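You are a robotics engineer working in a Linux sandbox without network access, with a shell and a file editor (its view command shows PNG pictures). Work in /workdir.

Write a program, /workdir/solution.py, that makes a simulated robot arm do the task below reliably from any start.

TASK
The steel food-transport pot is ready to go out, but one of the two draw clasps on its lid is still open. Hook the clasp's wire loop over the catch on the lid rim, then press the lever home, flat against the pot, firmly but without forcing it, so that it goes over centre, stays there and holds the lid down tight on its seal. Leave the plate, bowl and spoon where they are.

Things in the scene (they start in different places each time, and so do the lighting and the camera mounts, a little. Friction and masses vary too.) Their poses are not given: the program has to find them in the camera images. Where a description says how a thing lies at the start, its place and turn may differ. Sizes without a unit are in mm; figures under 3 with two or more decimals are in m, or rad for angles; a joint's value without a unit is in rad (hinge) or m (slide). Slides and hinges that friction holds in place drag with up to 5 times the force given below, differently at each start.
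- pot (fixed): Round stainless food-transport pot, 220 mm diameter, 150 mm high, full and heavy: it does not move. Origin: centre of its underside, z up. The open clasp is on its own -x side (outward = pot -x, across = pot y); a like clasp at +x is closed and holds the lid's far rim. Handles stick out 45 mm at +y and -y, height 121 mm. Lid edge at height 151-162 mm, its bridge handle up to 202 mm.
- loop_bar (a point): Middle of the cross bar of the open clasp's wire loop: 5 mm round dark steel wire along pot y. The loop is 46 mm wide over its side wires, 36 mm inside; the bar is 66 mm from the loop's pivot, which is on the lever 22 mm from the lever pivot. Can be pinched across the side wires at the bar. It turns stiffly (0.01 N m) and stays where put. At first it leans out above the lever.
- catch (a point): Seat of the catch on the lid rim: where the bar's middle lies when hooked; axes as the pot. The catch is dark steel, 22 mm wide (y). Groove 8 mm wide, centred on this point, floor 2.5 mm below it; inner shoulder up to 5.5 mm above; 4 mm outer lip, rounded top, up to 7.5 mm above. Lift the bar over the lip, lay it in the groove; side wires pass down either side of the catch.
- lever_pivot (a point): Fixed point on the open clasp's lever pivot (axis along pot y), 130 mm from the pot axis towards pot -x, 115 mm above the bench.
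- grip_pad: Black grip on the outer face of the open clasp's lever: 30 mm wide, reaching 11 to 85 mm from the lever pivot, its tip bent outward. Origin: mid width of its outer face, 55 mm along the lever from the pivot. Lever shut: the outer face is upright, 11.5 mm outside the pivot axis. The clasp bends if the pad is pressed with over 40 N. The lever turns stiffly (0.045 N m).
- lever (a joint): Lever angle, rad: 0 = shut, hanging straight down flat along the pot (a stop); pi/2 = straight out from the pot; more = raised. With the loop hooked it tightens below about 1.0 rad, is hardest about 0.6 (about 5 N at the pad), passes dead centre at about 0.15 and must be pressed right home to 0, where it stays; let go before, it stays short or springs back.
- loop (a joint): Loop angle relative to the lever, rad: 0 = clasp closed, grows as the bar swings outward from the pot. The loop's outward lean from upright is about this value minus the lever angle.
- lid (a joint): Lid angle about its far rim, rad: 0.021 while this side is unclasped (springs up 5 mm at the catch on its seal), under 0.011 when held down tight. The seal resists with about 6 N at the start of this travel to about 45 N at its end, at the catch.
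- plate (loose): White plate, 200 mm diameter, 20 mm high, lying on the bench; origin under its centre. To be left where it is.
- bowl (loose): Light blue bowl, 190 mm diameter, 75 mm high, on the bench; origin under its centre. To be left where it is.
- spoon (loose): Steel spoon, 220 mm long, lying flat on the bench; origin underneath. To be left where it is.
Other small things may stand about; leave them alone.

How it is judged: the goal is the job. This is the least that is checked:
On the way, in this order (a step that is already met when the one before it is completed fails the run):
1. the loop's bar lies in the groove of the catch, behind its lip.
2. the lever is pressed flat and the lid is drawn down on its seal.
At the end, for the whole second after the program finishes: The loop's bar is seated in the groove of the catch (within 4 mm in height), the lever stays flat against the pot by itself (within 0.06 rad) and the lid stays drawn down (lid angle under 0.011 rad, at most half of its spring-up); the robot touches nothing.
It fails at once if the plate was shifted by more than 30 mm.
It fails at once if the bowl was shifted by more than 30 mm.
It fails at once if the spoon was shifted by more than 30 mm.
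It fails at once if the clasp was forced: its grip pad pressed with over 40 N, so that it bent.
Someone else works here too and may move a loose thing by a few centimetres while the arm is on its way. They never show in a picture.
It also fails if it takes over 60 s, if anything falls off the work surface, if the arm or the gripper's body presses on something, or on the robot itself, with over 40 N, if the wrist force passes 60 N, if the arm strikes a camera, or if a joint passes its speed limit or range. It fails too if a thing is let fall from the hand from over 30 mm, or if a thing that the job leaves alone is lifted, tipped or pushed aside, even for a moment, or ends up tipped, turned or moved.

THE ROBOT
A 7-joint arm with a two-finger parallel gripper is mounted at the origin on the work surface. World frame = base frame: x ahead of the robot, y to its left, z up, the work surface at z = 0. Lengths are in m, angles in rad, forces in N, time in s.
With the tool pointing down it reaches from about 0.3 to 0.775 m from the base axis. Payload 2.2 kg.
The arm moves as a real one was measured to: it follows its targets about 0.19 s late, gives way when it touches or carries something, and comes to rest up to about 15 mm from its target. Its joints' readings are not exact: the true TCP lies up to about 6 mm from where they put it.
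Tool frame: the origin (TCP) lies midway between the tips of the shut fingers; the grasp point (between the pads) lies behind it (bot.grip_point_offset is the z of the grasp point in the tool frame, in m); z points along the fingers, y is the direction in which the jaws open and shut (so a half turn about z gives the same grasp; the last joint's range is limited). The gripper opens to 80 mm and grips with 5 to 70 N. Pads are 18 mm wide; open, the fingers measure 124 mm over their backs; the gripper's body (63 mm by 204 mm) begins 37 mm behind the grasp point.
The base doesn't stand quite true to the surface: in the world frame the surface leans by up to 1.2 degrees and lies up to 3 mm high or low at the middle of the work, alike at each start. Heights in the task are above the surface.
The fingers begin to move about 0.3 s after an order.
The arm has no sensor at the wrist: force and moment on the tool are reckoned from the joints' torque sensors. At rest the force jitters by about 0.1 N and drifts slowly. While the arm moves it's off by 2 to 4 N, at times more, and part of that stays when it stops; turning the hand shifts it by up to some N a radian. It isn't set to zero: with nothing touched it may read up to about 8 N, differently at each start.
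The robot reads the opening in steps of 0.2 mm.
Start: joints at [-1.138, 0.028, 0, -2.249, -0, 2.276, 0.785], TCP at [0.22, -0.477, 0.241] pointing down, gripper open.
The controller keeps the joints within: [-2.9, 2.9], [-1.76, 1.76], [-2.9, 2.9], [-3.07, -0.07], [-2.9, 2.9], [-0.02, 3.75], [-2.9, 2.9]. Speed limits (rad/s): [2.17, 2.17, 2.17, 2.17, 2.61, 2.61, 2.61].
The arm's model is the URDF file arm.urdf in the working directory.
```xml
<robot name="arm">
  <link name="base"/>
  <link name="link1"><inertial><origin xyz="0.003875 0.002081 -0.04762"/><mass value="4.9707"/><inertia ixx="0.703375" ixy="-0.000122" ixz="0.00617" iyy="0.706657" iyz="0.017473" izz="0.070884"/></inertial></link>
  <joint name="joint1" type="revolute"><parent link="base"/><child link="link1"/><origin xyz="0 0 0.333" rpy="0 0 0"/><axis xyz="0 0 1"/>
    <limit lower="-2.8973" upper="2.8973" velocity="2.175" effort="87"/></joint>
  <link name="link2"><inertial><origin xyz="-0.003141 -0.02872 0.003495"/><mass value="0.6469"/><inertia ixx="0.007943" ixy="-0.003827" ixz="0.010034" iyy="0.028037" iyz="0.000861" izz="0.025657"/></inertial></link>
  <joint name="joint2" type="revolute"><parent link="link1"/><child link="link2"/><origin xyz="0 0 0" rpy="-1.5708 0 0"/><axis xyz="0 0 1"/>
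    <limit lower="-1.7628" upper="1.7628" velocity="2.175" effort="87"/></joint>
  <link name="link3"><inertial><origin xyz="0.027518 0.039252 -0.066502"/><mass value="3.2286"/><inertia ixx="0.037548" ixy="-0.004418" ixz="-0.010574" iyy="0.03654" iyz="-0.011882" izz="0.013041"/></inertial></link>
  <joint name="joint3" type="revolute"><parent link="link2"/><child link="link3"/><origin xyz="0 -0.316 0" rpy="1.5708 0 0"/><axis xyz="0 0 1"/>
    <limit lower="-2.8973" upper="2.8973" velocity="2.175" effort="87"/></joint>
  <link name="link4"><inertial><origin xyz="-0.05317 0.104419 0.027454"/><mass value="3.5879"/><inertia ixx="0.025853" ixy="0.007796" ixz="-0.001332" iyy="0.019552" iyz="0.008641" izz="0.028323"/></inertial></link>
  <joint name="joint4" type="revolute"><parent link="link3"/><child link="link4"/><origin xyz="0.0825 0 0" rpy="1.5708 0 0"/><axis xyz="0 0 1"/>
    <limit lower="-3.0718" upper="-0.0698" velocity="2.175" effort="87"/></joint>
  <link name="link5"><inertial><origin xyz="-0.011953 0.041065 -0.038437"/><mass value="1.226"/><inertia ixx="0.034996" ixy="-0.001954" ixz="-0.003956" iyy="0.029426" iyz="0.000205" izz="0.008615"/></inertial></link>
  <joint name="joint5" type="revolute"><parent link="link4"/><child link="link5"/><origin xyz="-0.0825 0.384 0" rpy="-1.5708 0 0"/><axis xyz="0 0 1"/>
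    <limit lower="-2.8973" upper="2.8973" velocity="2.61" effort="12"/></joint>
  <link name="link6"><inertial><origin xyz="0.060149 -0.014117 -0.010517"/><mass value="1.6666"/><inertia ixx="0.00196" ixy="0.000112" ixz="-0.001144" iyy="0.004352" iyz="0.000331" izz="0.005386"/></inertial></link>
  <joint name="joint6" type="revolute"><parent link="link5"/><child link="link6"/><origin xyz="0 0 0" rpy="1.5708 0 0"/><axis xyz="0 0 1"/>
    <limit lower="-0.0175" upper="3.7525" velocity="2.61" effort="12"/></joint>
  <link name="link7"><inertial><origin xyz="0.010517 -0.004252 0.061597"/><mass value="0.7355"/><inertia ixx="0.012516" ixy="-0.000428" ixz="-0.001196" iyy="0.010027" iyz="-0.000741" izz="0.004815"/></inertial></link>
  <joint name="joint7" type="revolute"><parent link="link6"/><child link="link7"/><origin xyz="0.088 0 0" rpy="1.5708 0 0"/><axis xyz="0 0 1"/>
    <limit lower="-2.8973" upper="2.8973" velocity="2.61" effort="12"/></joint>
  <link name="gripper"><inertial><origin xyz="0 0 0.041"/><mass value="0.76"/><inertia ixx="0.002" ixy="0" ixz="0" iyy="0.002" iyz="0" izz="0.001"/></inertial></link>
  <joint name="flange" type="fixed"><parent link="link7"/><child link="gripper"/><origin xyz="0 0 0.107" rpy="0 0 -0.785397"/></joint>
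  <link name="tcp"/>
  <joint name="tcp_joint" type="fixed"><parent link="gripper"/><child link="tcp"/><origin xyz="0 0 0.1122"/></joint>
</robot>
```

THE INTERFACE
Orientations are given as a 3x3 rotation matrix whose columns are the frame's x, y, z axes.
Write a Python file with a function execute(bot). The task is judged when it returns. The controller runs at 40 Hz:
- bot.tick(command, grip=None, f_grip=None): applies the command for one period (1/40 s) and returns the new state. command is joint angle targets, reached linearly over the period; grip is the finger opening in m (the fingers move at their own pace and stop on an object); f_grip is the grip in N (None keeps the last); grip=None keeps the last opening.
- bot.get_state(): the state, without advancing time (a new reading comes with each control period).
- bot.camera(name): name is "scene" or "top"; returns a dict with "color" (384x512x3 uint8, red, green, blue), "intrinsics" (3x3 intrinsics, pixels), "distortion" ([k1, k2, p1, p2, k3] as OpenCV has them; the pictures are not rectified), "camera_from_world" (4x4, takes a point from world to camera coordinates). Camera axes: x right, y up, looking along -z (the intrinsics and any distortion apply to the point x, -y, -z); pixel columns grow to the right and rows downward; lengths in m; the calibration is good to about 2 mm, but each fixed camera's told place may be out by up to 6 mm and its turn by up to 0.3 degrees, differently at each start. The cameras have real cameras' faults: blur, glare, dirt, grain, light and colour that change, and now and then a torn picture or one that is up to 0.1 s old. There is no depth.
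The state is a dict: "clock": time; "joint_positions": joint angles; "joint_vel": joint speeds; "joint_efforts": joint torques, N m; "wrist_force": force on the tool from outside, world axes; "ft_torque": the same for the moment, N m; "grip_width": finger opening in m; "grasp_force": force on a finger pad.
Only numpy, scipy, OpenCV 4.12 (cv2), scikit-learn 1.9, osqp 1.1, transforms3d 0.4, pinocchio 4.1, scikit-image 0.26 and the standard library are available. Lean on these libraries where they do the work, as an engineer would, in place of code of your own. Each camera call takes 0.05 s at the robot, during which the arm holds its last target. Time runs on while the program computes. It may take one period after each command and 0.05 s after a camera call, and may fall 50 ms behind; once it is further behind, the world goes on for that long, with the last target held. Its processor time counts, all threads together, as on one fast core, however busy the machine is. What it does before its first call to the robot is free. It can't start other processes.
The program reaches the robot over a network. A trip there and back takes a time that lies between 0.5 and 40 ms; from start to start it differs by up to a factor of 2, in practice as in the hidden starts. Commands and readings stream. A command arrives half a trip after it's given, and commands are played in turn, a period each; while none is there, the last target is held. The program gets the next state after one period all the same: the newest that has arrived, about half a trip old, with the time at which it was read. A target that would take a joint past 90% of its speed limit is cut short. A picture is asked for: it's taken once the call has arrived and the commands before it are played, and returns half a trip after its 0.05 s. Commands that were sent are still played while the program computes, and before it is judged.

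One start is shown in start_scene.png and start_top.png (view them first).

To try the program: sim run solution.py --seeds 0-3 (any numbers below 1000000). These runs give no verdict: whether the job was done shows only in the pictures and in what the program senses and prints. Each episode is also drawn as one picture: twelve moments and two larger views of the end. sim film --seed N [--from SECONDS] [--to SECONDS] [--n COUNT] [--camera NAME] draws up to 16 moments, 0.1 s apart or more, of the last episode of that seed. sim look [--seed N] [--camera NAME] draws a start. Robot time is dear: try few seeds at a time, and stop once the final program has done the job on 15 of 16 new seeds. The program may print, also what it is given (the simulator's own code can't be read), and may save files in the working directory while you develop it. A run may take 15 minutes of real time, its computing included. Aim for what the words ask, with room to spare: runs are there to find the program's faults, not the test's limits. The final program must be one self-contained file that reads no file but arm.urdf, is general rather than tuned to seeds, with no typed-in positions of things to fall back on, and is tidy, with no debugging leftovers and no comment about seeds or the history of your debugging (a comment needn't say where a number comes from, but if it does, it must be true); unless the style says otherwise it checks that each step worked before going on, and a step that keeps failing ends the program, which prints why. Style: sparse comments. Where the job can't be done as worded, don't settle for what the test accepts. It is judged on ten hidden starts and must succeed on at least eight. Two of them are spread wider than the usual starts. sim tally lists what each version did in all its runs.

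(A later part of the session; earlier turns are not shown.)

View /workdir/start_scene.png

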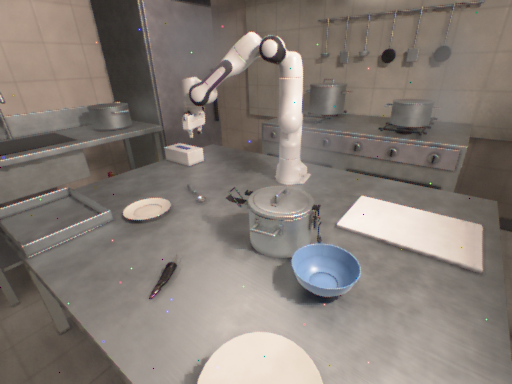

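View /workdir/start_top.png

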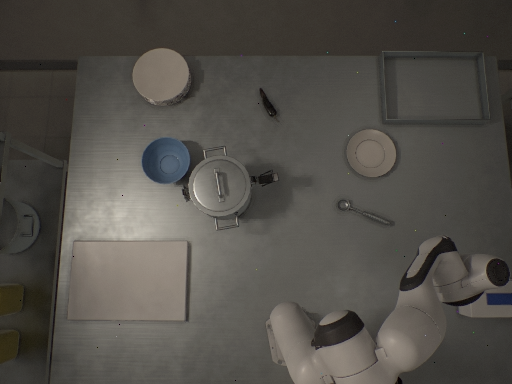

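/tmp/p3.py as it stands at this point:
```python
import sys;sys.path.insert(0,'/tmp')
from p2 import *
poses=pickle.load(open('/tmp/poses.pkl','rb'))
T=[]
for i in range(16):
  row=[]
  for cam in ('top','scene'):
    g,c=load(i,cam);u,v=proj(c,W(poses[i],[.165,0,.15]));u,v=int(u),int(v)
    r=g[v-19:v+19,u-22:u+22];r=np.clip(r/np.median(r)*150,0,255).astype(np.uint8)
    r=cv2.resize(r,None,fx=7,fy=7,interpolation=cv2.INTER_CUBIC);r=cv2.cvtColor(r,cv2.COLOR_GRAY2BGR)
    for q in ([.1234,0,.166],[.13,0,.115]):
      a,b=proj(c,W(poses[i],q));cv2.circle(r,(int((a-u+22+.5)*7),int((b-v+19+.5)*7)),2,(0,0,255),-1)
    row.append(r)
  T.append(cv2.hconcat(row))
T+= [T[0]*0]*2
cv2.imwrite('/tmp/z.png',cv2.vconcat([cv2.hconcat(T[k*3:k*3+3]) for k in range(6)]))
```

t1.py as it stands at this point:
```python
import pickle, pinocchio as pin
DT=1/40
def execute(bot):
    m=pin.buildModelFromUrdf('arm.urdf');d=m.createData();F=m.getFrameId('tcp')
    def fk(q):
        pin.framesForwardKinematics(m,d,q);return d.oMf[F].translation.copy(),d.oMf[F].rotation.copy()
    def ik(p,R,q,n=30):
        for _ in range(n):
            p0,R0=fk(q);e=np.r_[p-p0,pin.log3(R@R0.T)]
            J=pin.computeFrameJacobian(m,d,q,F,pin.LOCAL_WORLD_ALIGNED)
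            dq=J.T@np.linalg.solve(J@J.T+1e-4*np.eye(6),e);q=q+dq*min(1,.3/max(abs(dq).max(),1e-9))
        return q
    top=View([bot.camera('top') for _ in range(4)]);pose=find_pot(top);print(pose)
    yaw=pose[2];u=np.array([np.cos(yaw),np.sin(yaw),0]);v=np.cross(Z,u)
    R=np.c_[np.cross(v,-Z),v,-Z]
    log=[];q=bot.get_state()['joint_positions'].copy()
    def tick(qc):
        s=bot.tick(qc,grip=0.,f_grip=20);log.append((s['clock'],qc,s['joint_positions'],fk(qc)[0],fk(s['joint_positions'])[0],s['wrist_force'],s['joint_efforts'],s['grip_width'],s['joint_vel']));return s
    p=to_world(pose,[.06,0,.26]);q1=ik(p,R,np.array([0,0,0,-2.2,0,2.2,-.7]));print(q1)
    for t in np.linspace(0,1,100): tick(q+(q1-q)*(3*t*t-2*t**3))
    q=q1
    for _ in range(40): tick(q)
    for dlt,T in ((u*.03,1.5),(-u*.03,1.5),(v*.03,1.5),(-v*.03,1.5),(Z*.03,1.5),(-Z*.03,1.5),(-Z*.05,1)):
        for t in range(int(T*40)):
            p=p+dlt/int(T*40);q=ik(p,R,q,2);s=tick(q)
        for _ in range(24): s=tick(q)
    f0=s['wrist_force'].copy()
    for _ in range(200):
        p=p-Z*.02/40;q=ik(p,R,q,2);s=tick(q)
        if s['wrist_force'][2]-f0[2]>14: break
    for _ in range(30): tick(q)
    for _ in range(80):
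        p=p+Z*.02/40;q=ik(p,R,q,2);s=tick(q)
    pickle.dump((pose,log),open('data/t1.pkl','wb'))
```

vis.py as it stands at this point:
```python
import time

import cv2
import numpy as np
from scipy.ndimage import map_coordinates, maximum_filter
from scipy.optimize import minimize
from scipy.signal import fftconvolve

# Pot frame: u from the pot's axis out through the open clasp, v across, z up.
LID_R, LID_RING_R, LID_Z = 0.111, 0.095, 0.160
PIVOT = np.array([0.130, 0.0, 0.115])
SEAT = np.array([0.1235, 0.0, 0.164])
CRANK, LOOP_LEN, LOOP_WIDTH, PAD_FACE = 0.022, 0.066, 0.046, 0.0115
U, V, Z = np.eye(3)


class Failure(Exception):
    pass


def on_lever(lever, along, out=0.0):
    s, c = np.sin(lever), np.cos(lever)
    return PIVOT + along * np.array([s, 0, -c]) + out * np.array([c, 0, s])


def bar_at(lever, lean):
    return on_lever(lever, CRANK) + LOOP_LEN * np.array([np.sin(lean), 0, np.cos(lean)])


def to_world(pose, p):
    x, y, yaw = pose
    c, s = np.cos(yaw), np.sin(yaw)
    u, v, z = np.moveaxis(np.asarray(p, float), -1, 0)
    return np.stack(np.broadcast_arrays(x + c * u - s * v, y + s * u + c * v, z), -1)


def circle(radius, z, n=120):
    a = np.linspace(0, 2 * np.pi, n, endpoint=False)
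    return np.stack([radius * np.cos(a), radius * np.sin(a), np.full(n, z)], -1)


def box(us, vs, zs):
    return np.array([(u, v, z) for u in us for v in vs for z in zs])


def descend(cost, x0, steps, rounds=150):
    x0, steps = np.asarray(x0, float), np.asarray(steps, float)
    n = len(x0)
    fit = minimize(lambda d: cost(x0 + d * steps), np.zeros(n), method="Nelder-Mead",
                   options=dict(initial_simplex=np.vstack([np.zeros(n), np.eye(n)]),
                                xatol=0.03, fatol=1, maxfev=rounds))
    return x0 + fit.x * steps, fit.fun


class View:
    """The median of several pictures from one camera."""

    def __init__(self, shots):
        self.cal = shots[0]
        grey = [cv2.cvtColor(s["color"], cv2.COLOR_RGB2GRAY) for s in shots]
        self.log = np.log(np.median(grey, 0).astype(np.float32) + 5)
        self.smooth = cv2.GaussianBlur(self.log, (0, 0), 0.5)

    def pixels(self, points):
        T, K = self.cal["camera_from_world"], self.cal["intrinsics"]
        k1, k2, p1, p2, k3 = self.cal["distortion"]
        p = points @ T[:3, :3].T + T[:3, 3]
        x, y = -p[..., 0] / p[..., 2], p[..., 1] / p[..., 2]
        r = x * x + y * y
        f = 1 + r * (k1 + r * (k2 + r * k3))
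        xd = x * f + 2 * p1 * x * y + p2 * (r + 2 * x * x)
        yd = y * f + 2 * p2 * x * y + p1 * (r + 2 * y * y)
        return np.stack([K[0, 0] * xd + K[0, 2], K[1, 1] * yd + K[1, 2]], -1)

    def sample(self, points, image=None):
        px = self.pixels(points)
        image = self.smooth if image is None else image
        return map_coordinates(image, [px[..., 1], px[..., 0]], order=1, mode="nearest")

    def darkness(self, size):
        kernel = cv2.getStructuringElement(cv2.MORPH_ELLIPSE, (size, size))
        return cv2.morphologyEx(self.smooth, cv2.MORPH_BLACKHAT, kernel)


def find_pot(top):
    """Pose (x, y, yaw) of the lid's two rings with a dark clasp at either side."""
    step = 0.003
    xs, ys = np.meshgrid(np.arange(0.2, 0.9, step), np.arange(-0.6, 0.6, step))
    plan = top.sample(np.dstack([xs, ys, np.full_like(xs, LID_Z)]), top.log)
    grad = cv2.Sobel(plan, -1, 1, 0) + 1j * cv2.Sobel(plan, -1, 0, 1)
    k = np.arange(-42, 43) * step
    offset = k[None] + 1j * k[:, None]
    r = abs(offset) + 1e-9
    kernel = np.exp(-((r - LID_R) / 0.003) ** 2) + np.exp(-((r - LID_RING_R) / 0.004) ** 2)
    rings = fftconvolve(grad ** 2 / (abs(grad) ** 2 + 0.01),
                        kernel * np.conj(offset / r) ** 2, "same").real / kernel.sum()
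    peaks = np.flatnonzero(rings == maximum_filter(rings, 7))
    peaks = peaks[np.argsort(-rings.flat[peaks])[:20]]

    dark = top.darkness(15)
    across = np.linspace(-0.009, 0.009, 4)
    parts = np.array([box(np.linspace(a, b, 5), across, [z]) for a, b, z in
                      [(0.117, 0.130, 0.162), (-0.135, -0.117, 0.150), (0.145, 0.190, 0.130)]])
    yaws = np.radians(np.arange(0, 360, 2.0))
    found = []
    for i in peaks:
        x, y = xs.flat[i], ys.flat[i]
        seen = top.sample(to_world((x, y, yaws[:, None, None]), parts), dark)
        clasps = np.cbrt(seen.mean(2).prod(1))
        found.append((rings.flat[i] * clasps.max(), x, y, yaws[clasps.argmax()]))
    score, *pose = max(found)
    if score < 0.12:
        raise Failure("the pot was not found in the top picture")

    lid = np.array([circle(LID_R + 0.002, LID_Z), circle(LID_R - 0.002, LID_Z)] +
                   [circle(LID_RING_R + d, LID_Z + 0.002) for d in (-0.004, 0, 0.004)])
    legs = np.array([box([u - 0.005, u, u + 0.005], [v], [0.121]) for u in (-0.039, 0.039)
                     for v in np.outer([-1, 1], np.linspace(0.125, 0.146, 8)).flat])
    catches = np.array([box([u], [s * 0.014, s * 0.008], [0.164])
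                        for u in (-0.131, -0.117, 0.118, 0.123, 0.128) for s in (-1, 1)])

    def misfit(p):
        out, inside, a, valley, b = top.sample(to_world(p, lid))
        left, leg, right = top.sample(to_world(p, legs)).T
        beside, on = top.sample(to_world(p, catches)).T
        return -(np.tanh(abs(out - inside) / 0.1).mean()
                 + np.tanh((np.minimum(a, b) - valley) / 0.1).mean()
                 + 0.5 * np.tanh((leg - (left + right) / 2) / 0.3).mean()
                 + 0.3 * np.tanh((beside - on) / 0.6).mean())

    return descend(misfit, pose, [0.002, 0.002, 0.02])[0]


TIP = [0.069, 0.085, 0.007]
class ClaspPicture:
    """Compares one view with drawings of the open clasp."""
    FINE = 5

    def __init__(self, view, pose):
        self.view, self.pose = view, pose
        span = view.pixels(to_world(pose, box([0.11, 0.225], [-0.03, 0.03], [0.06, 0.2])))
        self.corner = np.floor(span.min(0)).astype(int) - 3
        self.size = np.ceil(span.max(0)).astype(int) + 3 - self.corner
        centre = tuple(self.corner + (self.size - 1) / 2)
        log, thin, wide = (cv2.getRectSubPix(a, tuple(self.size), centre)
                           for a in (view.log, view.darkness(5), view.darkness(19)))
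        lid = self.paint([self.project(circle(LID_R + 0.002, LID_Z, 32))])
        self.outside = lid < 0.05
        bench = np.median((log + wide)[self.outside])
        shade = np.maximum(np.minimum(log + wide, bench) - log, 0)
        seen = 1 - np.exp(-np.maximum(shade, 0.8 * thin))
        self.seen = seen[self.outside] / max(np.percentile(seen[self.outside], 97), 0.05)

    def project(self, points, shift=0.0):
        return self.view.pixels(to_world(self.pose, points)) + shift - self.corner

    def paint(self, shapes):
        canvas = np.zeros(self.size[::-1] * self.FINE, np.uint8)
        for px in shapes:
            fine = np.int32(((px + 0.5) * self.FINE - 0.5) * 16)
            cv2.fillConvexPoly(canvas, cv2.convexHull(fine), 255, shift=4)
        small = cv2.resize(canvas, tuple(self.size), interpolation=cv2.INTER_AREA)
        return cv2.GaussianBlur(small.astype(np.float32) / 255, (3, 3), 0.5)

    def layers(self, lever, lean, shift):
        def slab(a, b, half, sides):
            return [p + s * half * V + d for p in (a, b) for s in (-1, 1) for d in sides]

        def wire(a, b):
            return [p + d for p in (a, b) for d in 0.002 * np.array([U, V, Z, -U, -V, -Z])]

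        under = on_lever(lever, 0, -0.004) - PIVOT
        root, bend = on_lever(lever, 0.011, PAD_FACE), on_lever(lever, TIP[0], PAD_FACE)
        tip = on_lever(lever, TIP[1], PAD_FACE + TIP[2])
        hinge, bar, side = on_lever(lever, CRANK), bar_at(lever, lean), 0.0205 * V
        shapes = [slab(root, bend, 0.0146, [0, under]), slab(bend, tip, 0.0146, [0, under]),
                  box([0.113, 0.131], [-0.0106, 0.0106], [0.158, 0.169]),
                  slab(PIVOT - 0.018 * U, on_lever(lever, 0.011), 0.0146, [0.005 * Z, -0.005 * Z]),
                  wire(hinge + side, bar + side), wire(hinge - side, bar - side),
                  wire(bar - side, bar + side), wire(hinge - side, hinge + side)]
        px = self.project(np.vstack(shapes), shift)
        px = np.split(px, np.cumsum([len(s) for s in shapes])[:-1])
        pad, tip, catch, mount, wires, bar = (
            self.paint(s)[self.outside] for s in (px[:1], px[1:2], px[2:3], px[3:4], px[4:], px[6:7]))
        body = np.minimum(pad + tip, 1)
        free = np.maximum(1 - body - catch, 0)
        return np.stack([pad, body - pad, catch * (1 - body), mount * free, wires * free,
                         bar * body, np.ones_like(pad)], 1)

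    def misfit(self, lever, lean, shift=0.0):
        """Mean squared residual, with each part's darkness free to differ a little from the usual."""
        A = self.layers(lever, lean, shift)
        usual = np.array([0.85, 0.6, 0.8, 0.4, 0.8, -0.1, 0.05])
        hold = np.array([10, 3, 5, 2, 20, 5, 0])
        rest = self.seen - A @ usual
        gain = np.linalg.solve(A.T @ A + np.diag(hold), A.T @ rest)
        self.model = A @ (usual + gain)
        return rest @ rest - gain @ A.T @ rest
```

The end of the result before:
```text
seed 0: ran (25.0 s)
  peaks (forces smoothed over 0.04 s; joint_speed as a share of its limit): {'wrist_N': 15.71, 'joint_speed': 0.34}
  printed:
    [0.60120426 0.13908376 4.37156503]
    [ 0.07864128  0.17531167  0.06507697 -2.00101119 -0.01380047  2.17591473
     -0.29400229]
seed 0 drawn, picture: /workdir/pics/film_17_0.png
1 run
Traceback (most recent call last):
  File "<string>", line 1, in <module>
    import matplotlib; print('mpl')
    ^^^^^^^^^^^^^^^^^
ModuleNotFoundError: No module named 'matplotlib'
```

```bash
cd /workdir; cat > /tmp/plot.py <<'E'
import cv2,numpy as np
def plot(t,panels,fn='/tmp/z.png',W=1800,H=260,marks=()):
    out=[];cols=[(0,0,220),(0,150,0),(220,0,0),(0,0,0),(180,0,180),(0,150,200),(150,150,0)]
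    for name,Y in panels:
        Y=np.array(Y,float).reshape(len(t),-1);im=np.full((H,W,3),255,np.uint8);lo,hi=np.nanmin(Y),np.nanmax(Y)+1e-9
        X=lambda a:(60+(a-t[0])/(t[-1]-t[0])*(W-70));y=lambda a:(H-15-(a-lo)/(hi-lo)*(H-30))
        st=min(s for s in (.01,.02,.05,.1,.2,.5,1,2,5,10,20,50,100,200) if (hi-lo)/s<11)
        for g in np.arange(np.ceil(lo/st)*st,hi,st):
            cv2.line(im,(60,int(y(g))),(W,int(y(g))),(225,)*3);cv2.putText(im,'%g'%round(g,3),(2,int(y(g))+4),0,.4,(0,0,0))
        for g in np.arange(np.ceil(t[0]),t[-1]):
            cv2.line(im,(int(X(g)),0),(int(X(g)),H),(225,)*3);cv2.putText(im,'%d'%g,(int(X(g)),H-2),0,.4,(0,0,0))
        for k in range(Y.shape[1]): cv2.polylines(im,[np.int32(np.c_[X(t),y(Y[:,k])])],False,cols[k],1,cv2.LINE_AA)
        cv2.putText(im,name,(70,14),0,.5,(0,0,0));out.append(im)
    cv2.imwrite(fn,np.vstack(out))
E
python -c "
import sys;sys.path.insert(0,'/tmp')
from plot import *
import pickle
pose,L=pickle.load(open('data/t1.pkl','rb'));L=L[100:]
t,qc,q,pc,p,f,e,w,qd=[np.array(x) for x in zip(*L)]
plot(t,[('cmd',(pc-pc[0])*1e3),('pos',(p-pc[0])*1e3),('err',(p-pc)*1e3),('f',f),('qerr mrad',(q-qc)*1e3),('eff',e-e[30])]);print(p[:,2].min(),w[-1])"
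```

View /tmp/z.png

View /workdir/pics/film_17_0.png

```text
0.1678483354821489 0.000436
```

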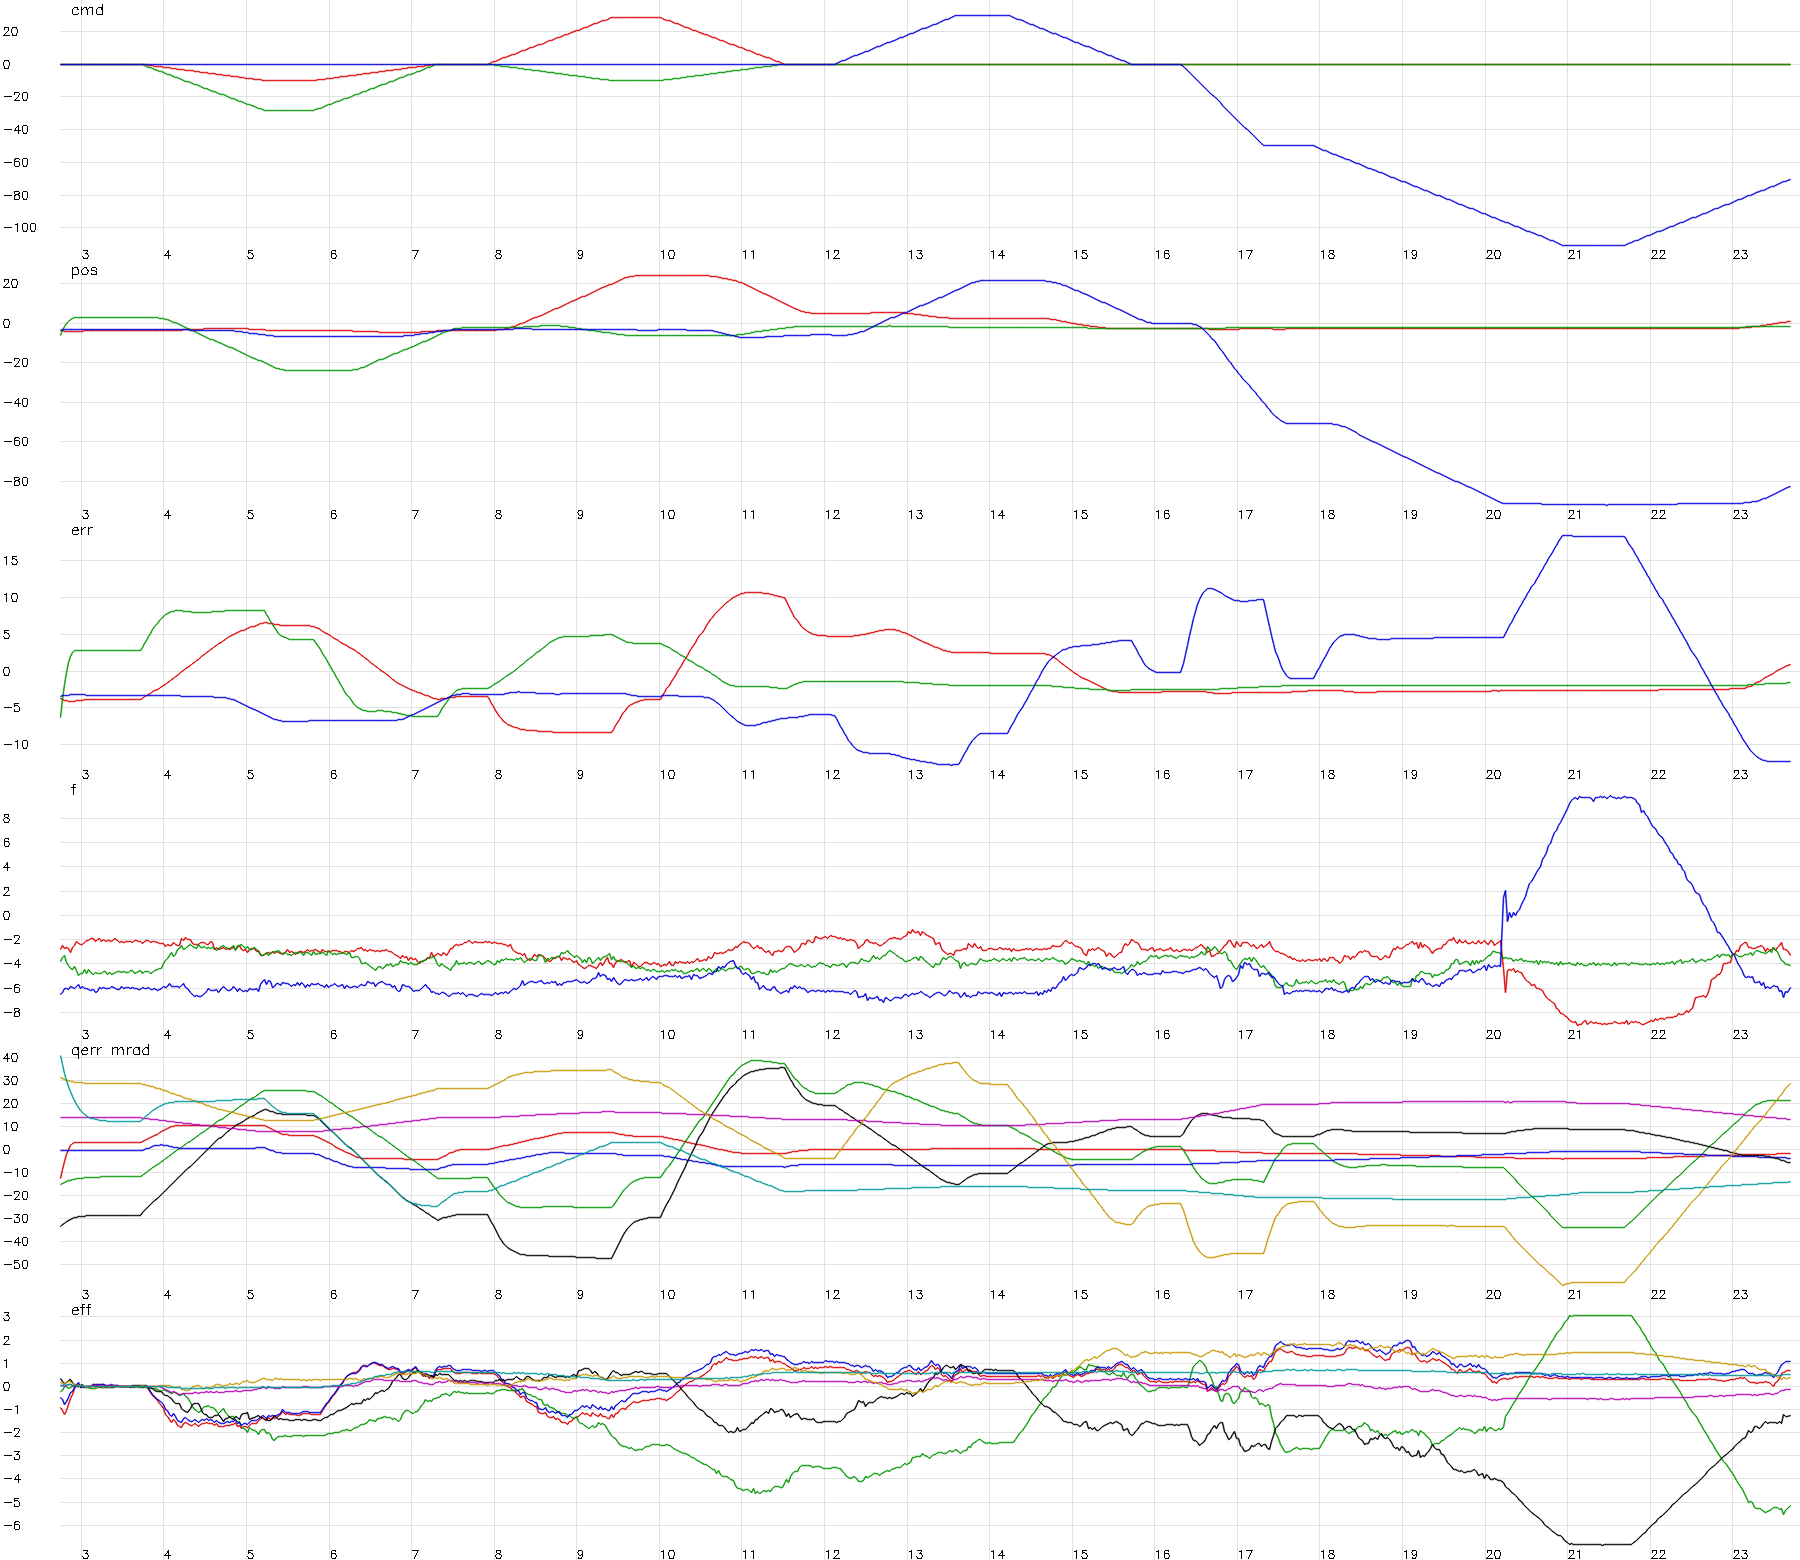

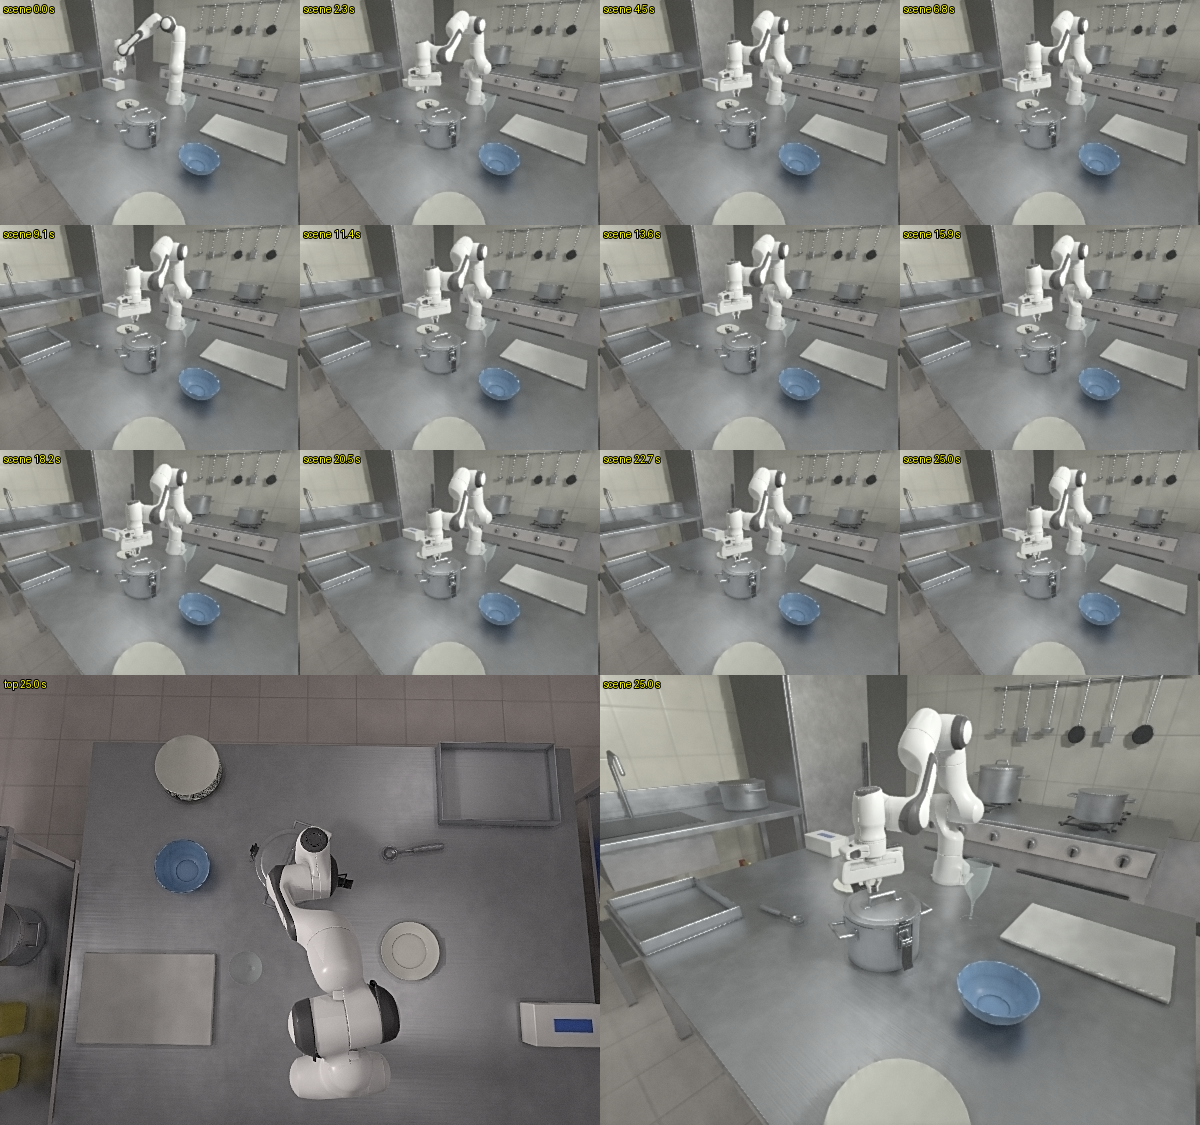

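```bash
cd /workdir; cat > arm.py <<'E'


DT = 1 / 40
READY = np.array([0.0, 0.0, 0.0, -2.2, 0.0, 2.2, -0.7])


class Arm:
    """Servoes the TCP in the pot frame, jaws along v, the fingers tilted inward from straight down."""

    def __init__(self, bot, model):
        self.bot, self.model, self.data = bot, model, model.createData()
        self.tool = model.getFrameId("tcp")
        self.state = bot.get_state()
        self.q = np.array(self.state["joint_positions"])
        self.jaws = (0.08, 20)
        self.trim, self.twist = np.zeros(3), np.zeros(3)
        self.track = deque(maxlen=40)

    def set_frame(self, pose):
        self.origin = to_world(pose, np.zeros(3))
        self.axes = pin.exp3(pose[2] * Z)

    def shift_frame(self, by):
        self.origin = self.origin + self.axes @ by
        self.goal = self.goal - by
        self.goals = deque((g - by for g in self.goals), maxlen=3)
        self.tcp = self.tcp - by

    def fk(self, q):
        pin.framesForwardKinematics(self.model, self.data, q)
        return self.data.oMf[self.tool].copy()

    def attitude(self, tilt):
        return self.axes @ pin.exp3((np.pi + tilt) * V)

    def ik(self, point, rotation, q, rounds):
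        target = self.origin + self.axes @ point
        low, high = self.model.lowerPositionLimit + 0.05, self.model.upperPositionLimit - 0.05
        for _ in range(rounds):
            now = self.fk(q)
            error = np.r_[target - now.translation, pin.log3(rotation @ now.rotation.T)]
            J = pin.computeFrameJacobian(self.model, self.data, q, self.tool, pin.LOCAL_WORLD_ALIGNED)
            dq = J.T @ np.linalg.solve(J @ J.T + 1e-4 * np.eye(6), error)
            q = np.clip(q + dq * 0.2 / max(abs(dq).max(), 0.2), low, high)
        return q

    def send(self, q):
        self.q = self.q + np.clip(q - self.q, -1.5 * DT, 1.5 * DT)
        self.state = self.bot.tick(self.q, grip=self.jaws[0], f_grip=self.jaws[1])
        now = self.fk(np.asarray(self.state["joint_positions"]))
        self.tcp, self.rotation = self.axes.T @ (now.translation - self.origin), now.rotation
        self.force = self.axes.T @ self.state["wrist_force"]
        self.track.append(np.r_[self.tcp, self.force])
        LOG.append((self.state['clock'],self.tcp.copy(),getattr(self,'goal',self.tcp).copy(),self.force.copy(),self.state['grip_width'],self.state['grasp_force'],self.trim.copy(),self.twist.copy(),self.state['joint_positions'],self.state['ft_torque'])) #DBG

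    def swing_to(self, point, seconds):
        start, end = self.q, self.ik(point, self.attitude(0), READY, 60)
        for s in ease(seconds):
            self.send(start + s * (end - start))
        self.goal, self.tilt = np.array(point), 0.0
        self.goals = deque([self.goal] * 3, maxlen=3)
        for _ in range(6):
            self.send(end)

    def step(self, goal, tilt=None, stiff=np.ones(3)):
        """One period. Lag and joint friction are fed forward; `stiff` axes also get PI feedback."""
        tilt = self.tilt if tilt is None else tilt
        speed, turn = (goal - self.goal) / DT, (tilt - self.tilt) / DT
        self.goal, self.tilt = np.array(goal), tilt
        self.goals.append(self.goal)
        error = (self.goals[0] - self.tcp) * stiff
        self.trim = np.clip(self.trim + 4 * DT * np.clip(error, -0.004, 0.004), -0.02, 0.02)
        aside = pin.log3(self.attitude(tilt - 2 * DT * turn) @ self.rotation.T)
        self.twist = np.clip(self.twist + 2 * DT * aside, -0.06, 0.06)
        ahead = (0.13 * speed + 0.003 * np.tanh(speed / 0.005)) * stiff
        point = self.goal + ahead + 0.8 * error + self.trim
        rotation = pin.exp3(self.twist) @ self.attitude(tilt + 0.13 * turn)
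        self.send(self.ik(point, rotation, self.q, 2))

    def hold(self, seconds, stiff=np.ones(3)):
        for _ in range(round(seconds / DT)):
            self.step(self.goal, stiff=stiff)

    def move(self, point, seconds, tilt=None):
        start, tilt0 = self.goal, self.tilt
        tilt = tilt0 if tilt is None else tilt
        for s in ease(seconds):
            self.step(start + s * (np.asarray(point) - start), tilt0 + s * (tilt - tilt0))

    def mean_force(self, first=-5, last=None):
        return np.mean(list(self.track)[first:last], 0)[3:]

    def touch(self, direction, reach, speed=0.02):
        """Advances until something stops the fingers; returns where."""
        start, trim = self.goal, self.trim
        for i in range(round(reach / speed / DT)):
            self.step(self.goal + direction * speed * DT * min(1, (i + 1) / 4))
            push = (self.mean_force(-14, -6) - self.force) @ direction
            moved = (self.tcp - self.track[-3][:3]) @ direction
            if i > 8 and push > 3.5 and moved < 0.8 * speed * DT:
                self.goal = self.tcp.copy()
                return self.tcp.copy()
        raise Failure("nothing was felt where the pictures put the pot")

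    def grip(self, width, force, stiff=np.ones(3)):
        """Orders the fingers and waits until they rest; returns their opening."""
        self.jaws = (width, force)
        widths = []
        while len(widths) < 22 or np.ptp(widths[-6:]) > 0.0003 and len(widths) < 100:
            self.step(self.goal, stiff=stiff)
            widths.append(self.state["grip_width"])
        return widths[-1]


def ease(seconds):
    t = np.linspace(0, 1, round(seconds / DT) + 1)[1:]
    return t ** 3 * (10 - 15 * t + 6 * t * t)
E
sed -i 's/^import time$/import time\nfrom collections import deque/; s/^import numpy as np$/import numpy as np\nimport pinocchio as pin/' vis.py
cat > t2.py <<'E'
import pickle
LOG=[]
def execute(bot):
    model=pin.buildModelFromUrdf('arm.urdf')
    arm=Arm(bot,model)
    top=View([bot.camera('top') for _ in range(4)]);pose=find_pot(top);print(pose)
    arm.set_frame(pose)
    P=lambda n,x:print(round(arm.state['clock'],1),n,np.round(np.array(x)*1e3,1))
    try:
        arm.swing_to([.134,0,.235],2.4)
        arm.move([.134,0,.152],1.2);arm.hold(.2)
        a=arm.touch(-U,.045);P('edge',a)
        arm.move([a[0]+.014,0,.160],.6);arm.hold(.3)
        f0=arm.mean_force()
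        w=arm.grip(0,5,stiff=np.zeros(3));df=arm.mean_force()-f0;P('catch w',w);P('tcp',arm.tcp);print(df)
        dv=arm.tcp[1]+np.sign(df[1])*-1*(w-.022)/2;P('dv',dv)
        arm.grip(.05,20)
        arm.shift_frame(np.array([a[0]-.1135,dv,0]))
        arm.move([.125,0,.160],.6);arm.hold(.3)
        P('side',arm.touch(V,.03));arm.move([.125,0,.160],.5)
        P('side',arm.touch(-V,.03));arm.jaws=(.08,20);arm.move([.128,0,.152],.8);arm.hold(.3)
        P('edge',arm.touch(-U,.045));arm.move([.123,0,.19],.8);arm.grip(0,20)
        P('catchtop',arm.touch(-Z,.04));arm.move([.123,0,.185],.5);arm.move([.10,.0,.185],.5);arm.hold(.2)
        P('lid100',arm.touch(-Z,.04));arm.move([.1,0,.185],.5);arm.move([.06,.0,.185],.6);arm.hold(.2)
        P('lid60',arm.touch(-Z,.04));arm.move([.06,0,.19],.5);arm.move([.147,.0,.19],1);arm.move([.147,.0,.164],.6);arm.hold(.2)
        P('lipface',arm.touch(-U,.03));arm.move([.145,0,.23],1)
    finally:
        pickle.dump(LOG,open('data/log.pkl','wb'))
E
cat > /tmp/pl.py <<'E'
import sys;sys.path.insert(0,'/tmp')
from plot import *
import pickle
L=pickle.load(open(sys.argv[1],'rb'));a,b=float(sys.argv[2]),float(sys.argv[3]);L=[l for l in L if a<l[0]<b]
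t,p,g,f,w,gf,tr,tw,q,tq=[np.array(x) for x in zip(*L)]
plot(t,[('u',np.c_[p[:,0],g[:,0]]*1e3),('z',np.c_[p[:,2],g[:,2]]*1e3),('err',np.clip((p-g)*1e3,-15,15)),('f',f-f[0]),('w,gf',np.c_[w*1e3,gf]),('trim',np.c_[tr*1e3,tw*100])])
E
cat vis.py arm.py t2.py > run1.py; sim run run1.py --seeds 0; python /tmp/pl.py data/log.pkl 2.9 60
```

View /tmp/z.png

```text
seed 0: ran (26.05 s)
  peaks (forces smoothed over 0.04 s; joint_speed as a share of its limit): {'wrist_N': 11.88, 'joint_speed': 0.42}
  printed:
    [0.60120426 0.13908376 4.37156503]
    5.5 edge [114.4  -2.1 153.9]
    7.5 catch w 22.5
    7.5 tcp [125.6   2.4 157.5]
    [-0.70090188  0.53210204 -0.78104187]
    7.5 dv 2.2
    10.0 side [124.2  14.2 159. ]
    11.5 side [124.2 -13.7 160.8]
    13.5 edge [114.5  -1.  154.5]
    16.7 catchtop [122.    0.2 173. ]
    18.8 lid100 [ 98.9  -1.1 169.2]
    21.1 lid60 [ 60.7  -1.2 168.5]
    23.7 lipface [143.6   4.6 165.9]
seed 0 drawn, picture: /workdir/pics/film_18_0.png
1 run
```

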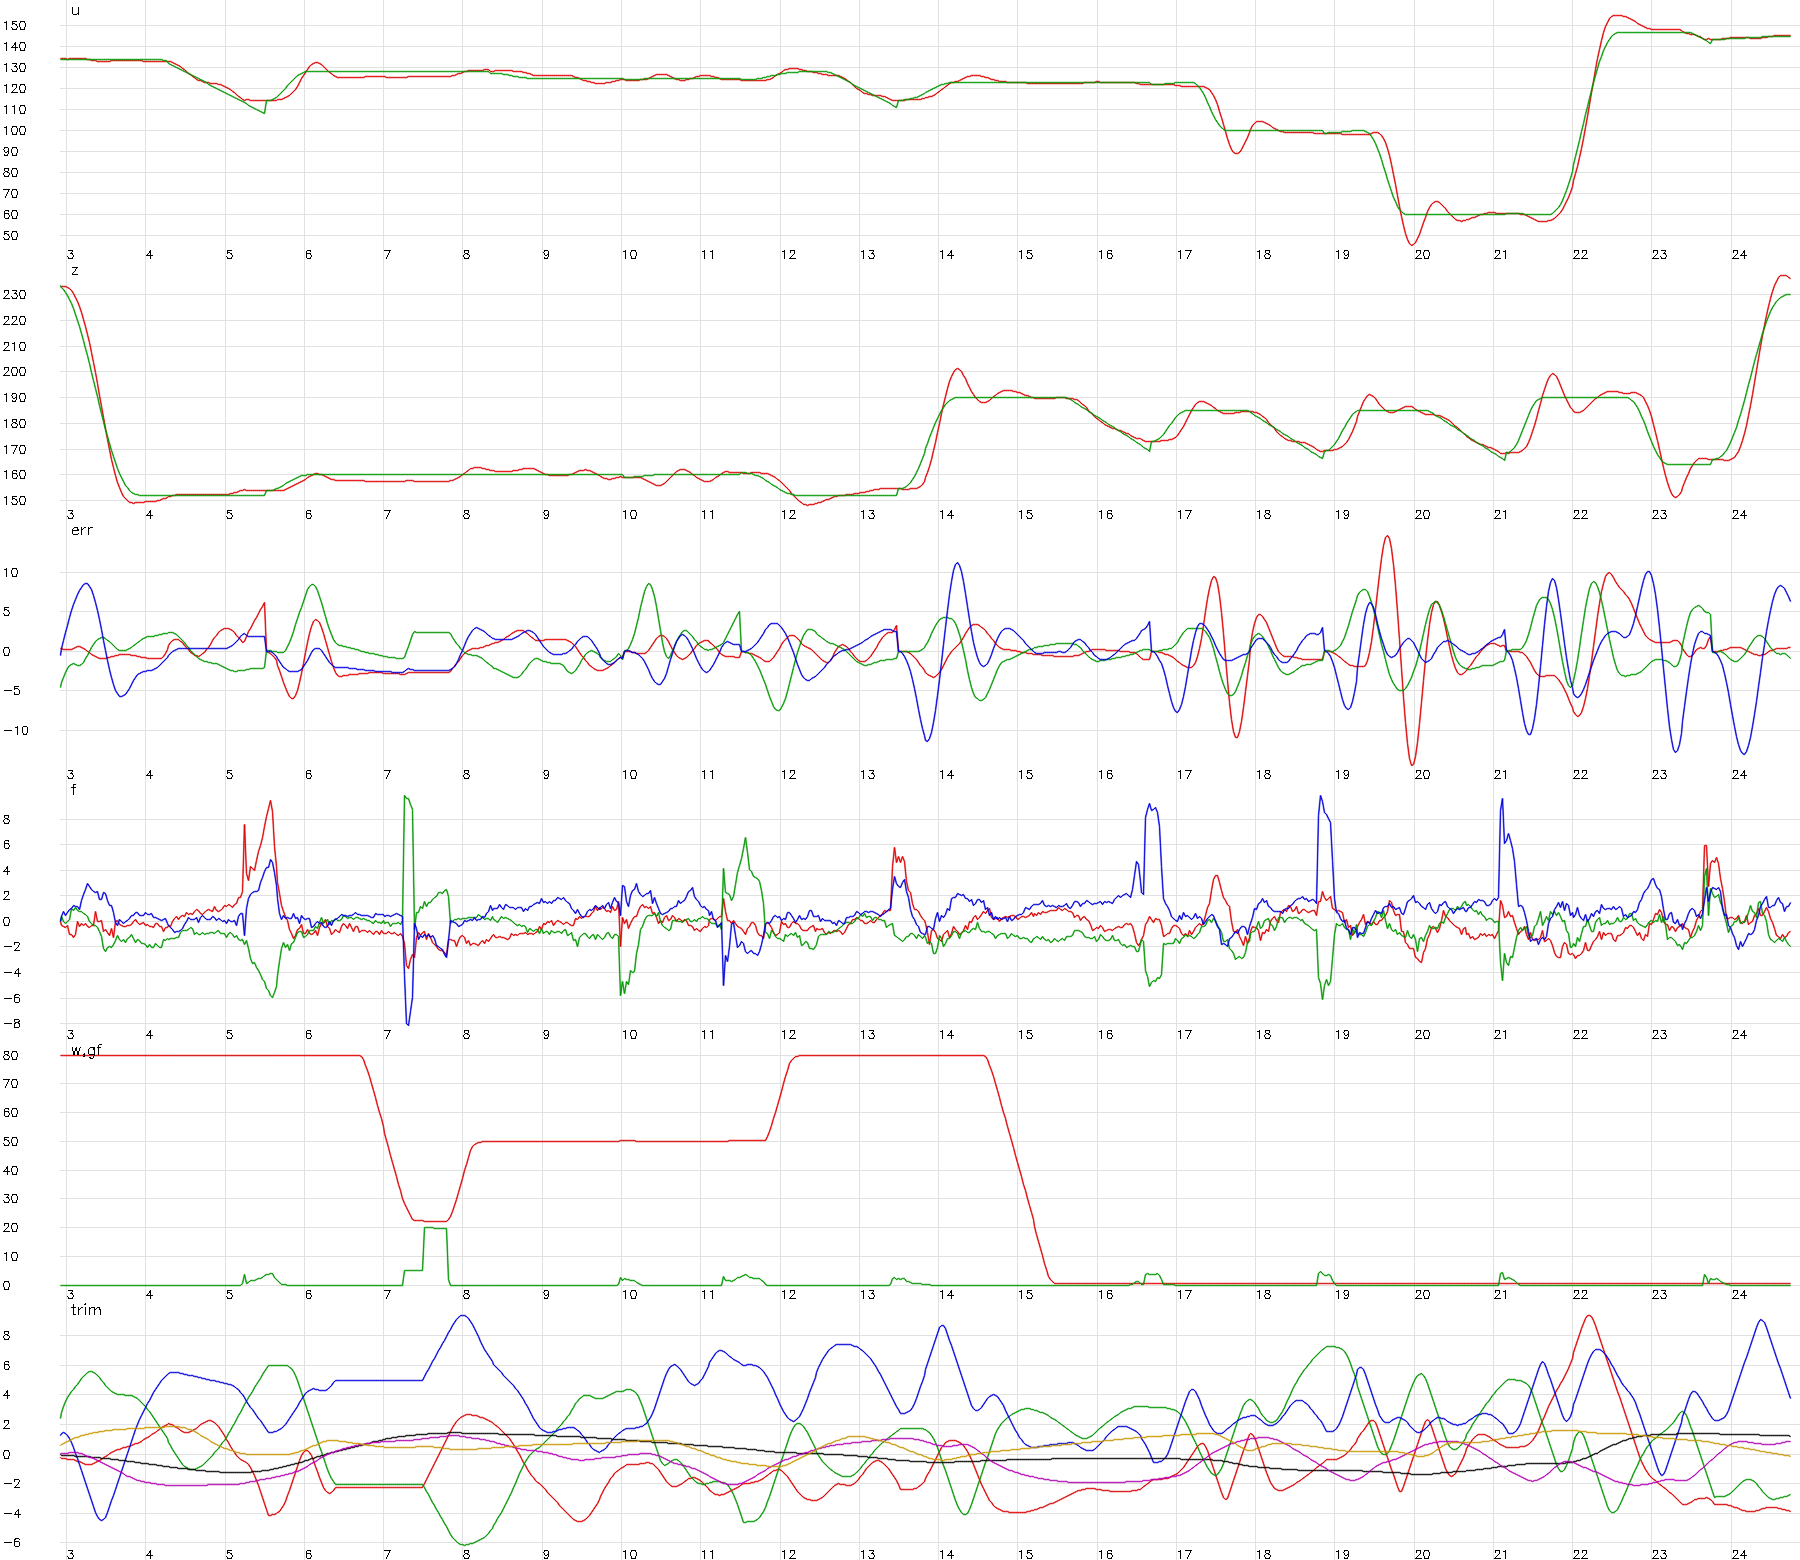

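```bash
cd /workdir; cat > /tmp/id.py <<'E'
import pickle,numpy as np,pinocchio as pin,sys
from scipy.optimize import least_squares
from scipy.signal import savgol_filter
sys.path.insert(0,'/tmp');from plot import plot
m=pin.buildModelFromUrdf('/workdir/arm.urdf');d=m.createData();F=m.getFrameId('tcp')
pose,L=pickle.load(open('/workdir/data/t1.pkl','rb'))
t,qc,q,pc,p,f,e,w,qd=[np.array(x) for x in zip(*L)]
n=np.searchsorted(t,20.1);print(np.diff(t).min(),np.diff(t).max())
t,qc,q,p=t[:n],qc[:n],q[:n],p[:n]
def mats(q):
    J=pin.computeFrameJacobian(m,d,q,F,pin.LOCAL_WORLD_ALIGNED).copy();M=pin.crba(m,d,q).copy();return J,np.triu(M)+np.triu(M,1).T
Js,Ms=map(np.array,zip(*[mats(x) for x in q]))
def simu(P):
    # batch over rows of P
    B=len(P);E=np.exp(P[:,:25]);Kq=E[:,0:7];Dq=E[:,7:14];fr=E[:,14:21];kx,kr,dx,dr=E[:,21:25].T
    delay,tau,arm,off=P[:,25],np.exp(P[:,26]),np.exp(P[:,27]),P[:,28];bias=P[:,29:36]
    x=np.tile(q[0],(B,1));v=x*0;fl=x.copy();out=[];S=5;h=.025/S;I=np.eye(7);idx=np.arange(len(q))
    Kx=np.c_[kx,kx,kx,kr,kr,kr];Dx=np.c_[dx,dx,dx,dr,dr,dr]
    for i in range(len(q)):
        J=np.tile(Js[i],(B,1,1));z=Js[i][3:,6]
        J[:,:3]+=off[:,None,None]*np.cross(Js[i][3:].T,z).T
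        K=np.einsum('bki,bk,bkj->bij',J,Kx,J)+Kq[:,:,None]*I;D=np.einsum('bki,bk,bkj->bij',J,Dx,J)+Dq[:,:,None]*I
        M=Ms[i]+arm[:,None,None]*I
        for s in range(S):
            k=np.clip(i-1+(s+1)/S-delay,0,len(q)-1.001);k0=k.astype(int);c=qc[k0]+(k-k0)[:,None]*(qc[k0+1]-qc[k0])
            fl+=(c-fl)*(1-np.exp(-h/tau))[:,None]
            rhs=np.einsum('bij,bj->bi',M,v)+h*(np.einsum('bij,bj->bi',K,fl-x)+bias)
            for _ in range(3):
                v=np.linalg.solve(M+h*(D+(fr/np.sqrt(v*v+1e-7))[:,:,None]*I),rhs[...,None])[...,0]
            x=x+h*v
        out.append(x)
    return np.stack(out,1)
P0=np.r_[np.log([40,30,50,25,35,25,10, 4,6,5,5,3,2,1, 1,1,1,1,.5,.5,.3, 750,15,37,2]),1.5,np.log(.04),np.log(.1),0,np.zeros(7)]
def res(P):
    dq=simu(P)-q;dp=np.einsum('nij,bnj->bni',Js[:,:3],dq)
    return np.c_[(dq*200).reshape(len(P),-1),(dp*1e3).reshape(len(P),-1),(P-P0)*1.5]
def jac(P):
    R=res(np.vstack([P,P+np.eye(len(P))*.01]));return ((R[1:]-R[0])/.01).T
if __name__=='__main__':
    r=least_squares(lambda P:res(P[None])[0],P0,jac,max_nfev=40,verbose=0);P=r.x;np.save('/tmp/P.npy',P)
    np.set_printoptions(precision=3,suppress=True);E=np.exp(P)
    print('Kq',E[:7],'\nDq',E[7:14],'\nfr',E[14:21],'\nx',E[21:25],'delay',P[25],'tau',E[26],'arm',E[27],'off',P[28],'bias',P[29:],r.cost)
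    x=simu(P[None])[0];plot(t,[('dp',np.einsum('nij,nj->ni',Js[:,:3],x-q)*1e3),('dq',(x-q)*1e3)])
E
time OMP_NUM_THREADS=1 python /tmp/id.py
```

View /tmp/z.png

```text
0.02499999999999858 0.02500000000000213
Kq [ 26.258  20.032  37.283  21.303 104.293  23.111  16.737] 
Dq [4.189 3.918 2.54  3.596 2.81  3.067 0.553] 
fr [0.738 0.957 0.737 0.634 1.085 0.766 0.531] 
x [341.276  19.309  32.462   3.721] delay 1.5205492144276496 tau 0.025334941275320978 arm 0.13783057344259858 off -0.1165786279590228 bias [-0.132  1.072 -0.336 -0.759  1.066 -0.151  0.088] 170.29970945200645

real	0m17.450s
user	0m17.102s
sys	0m0.153s
```

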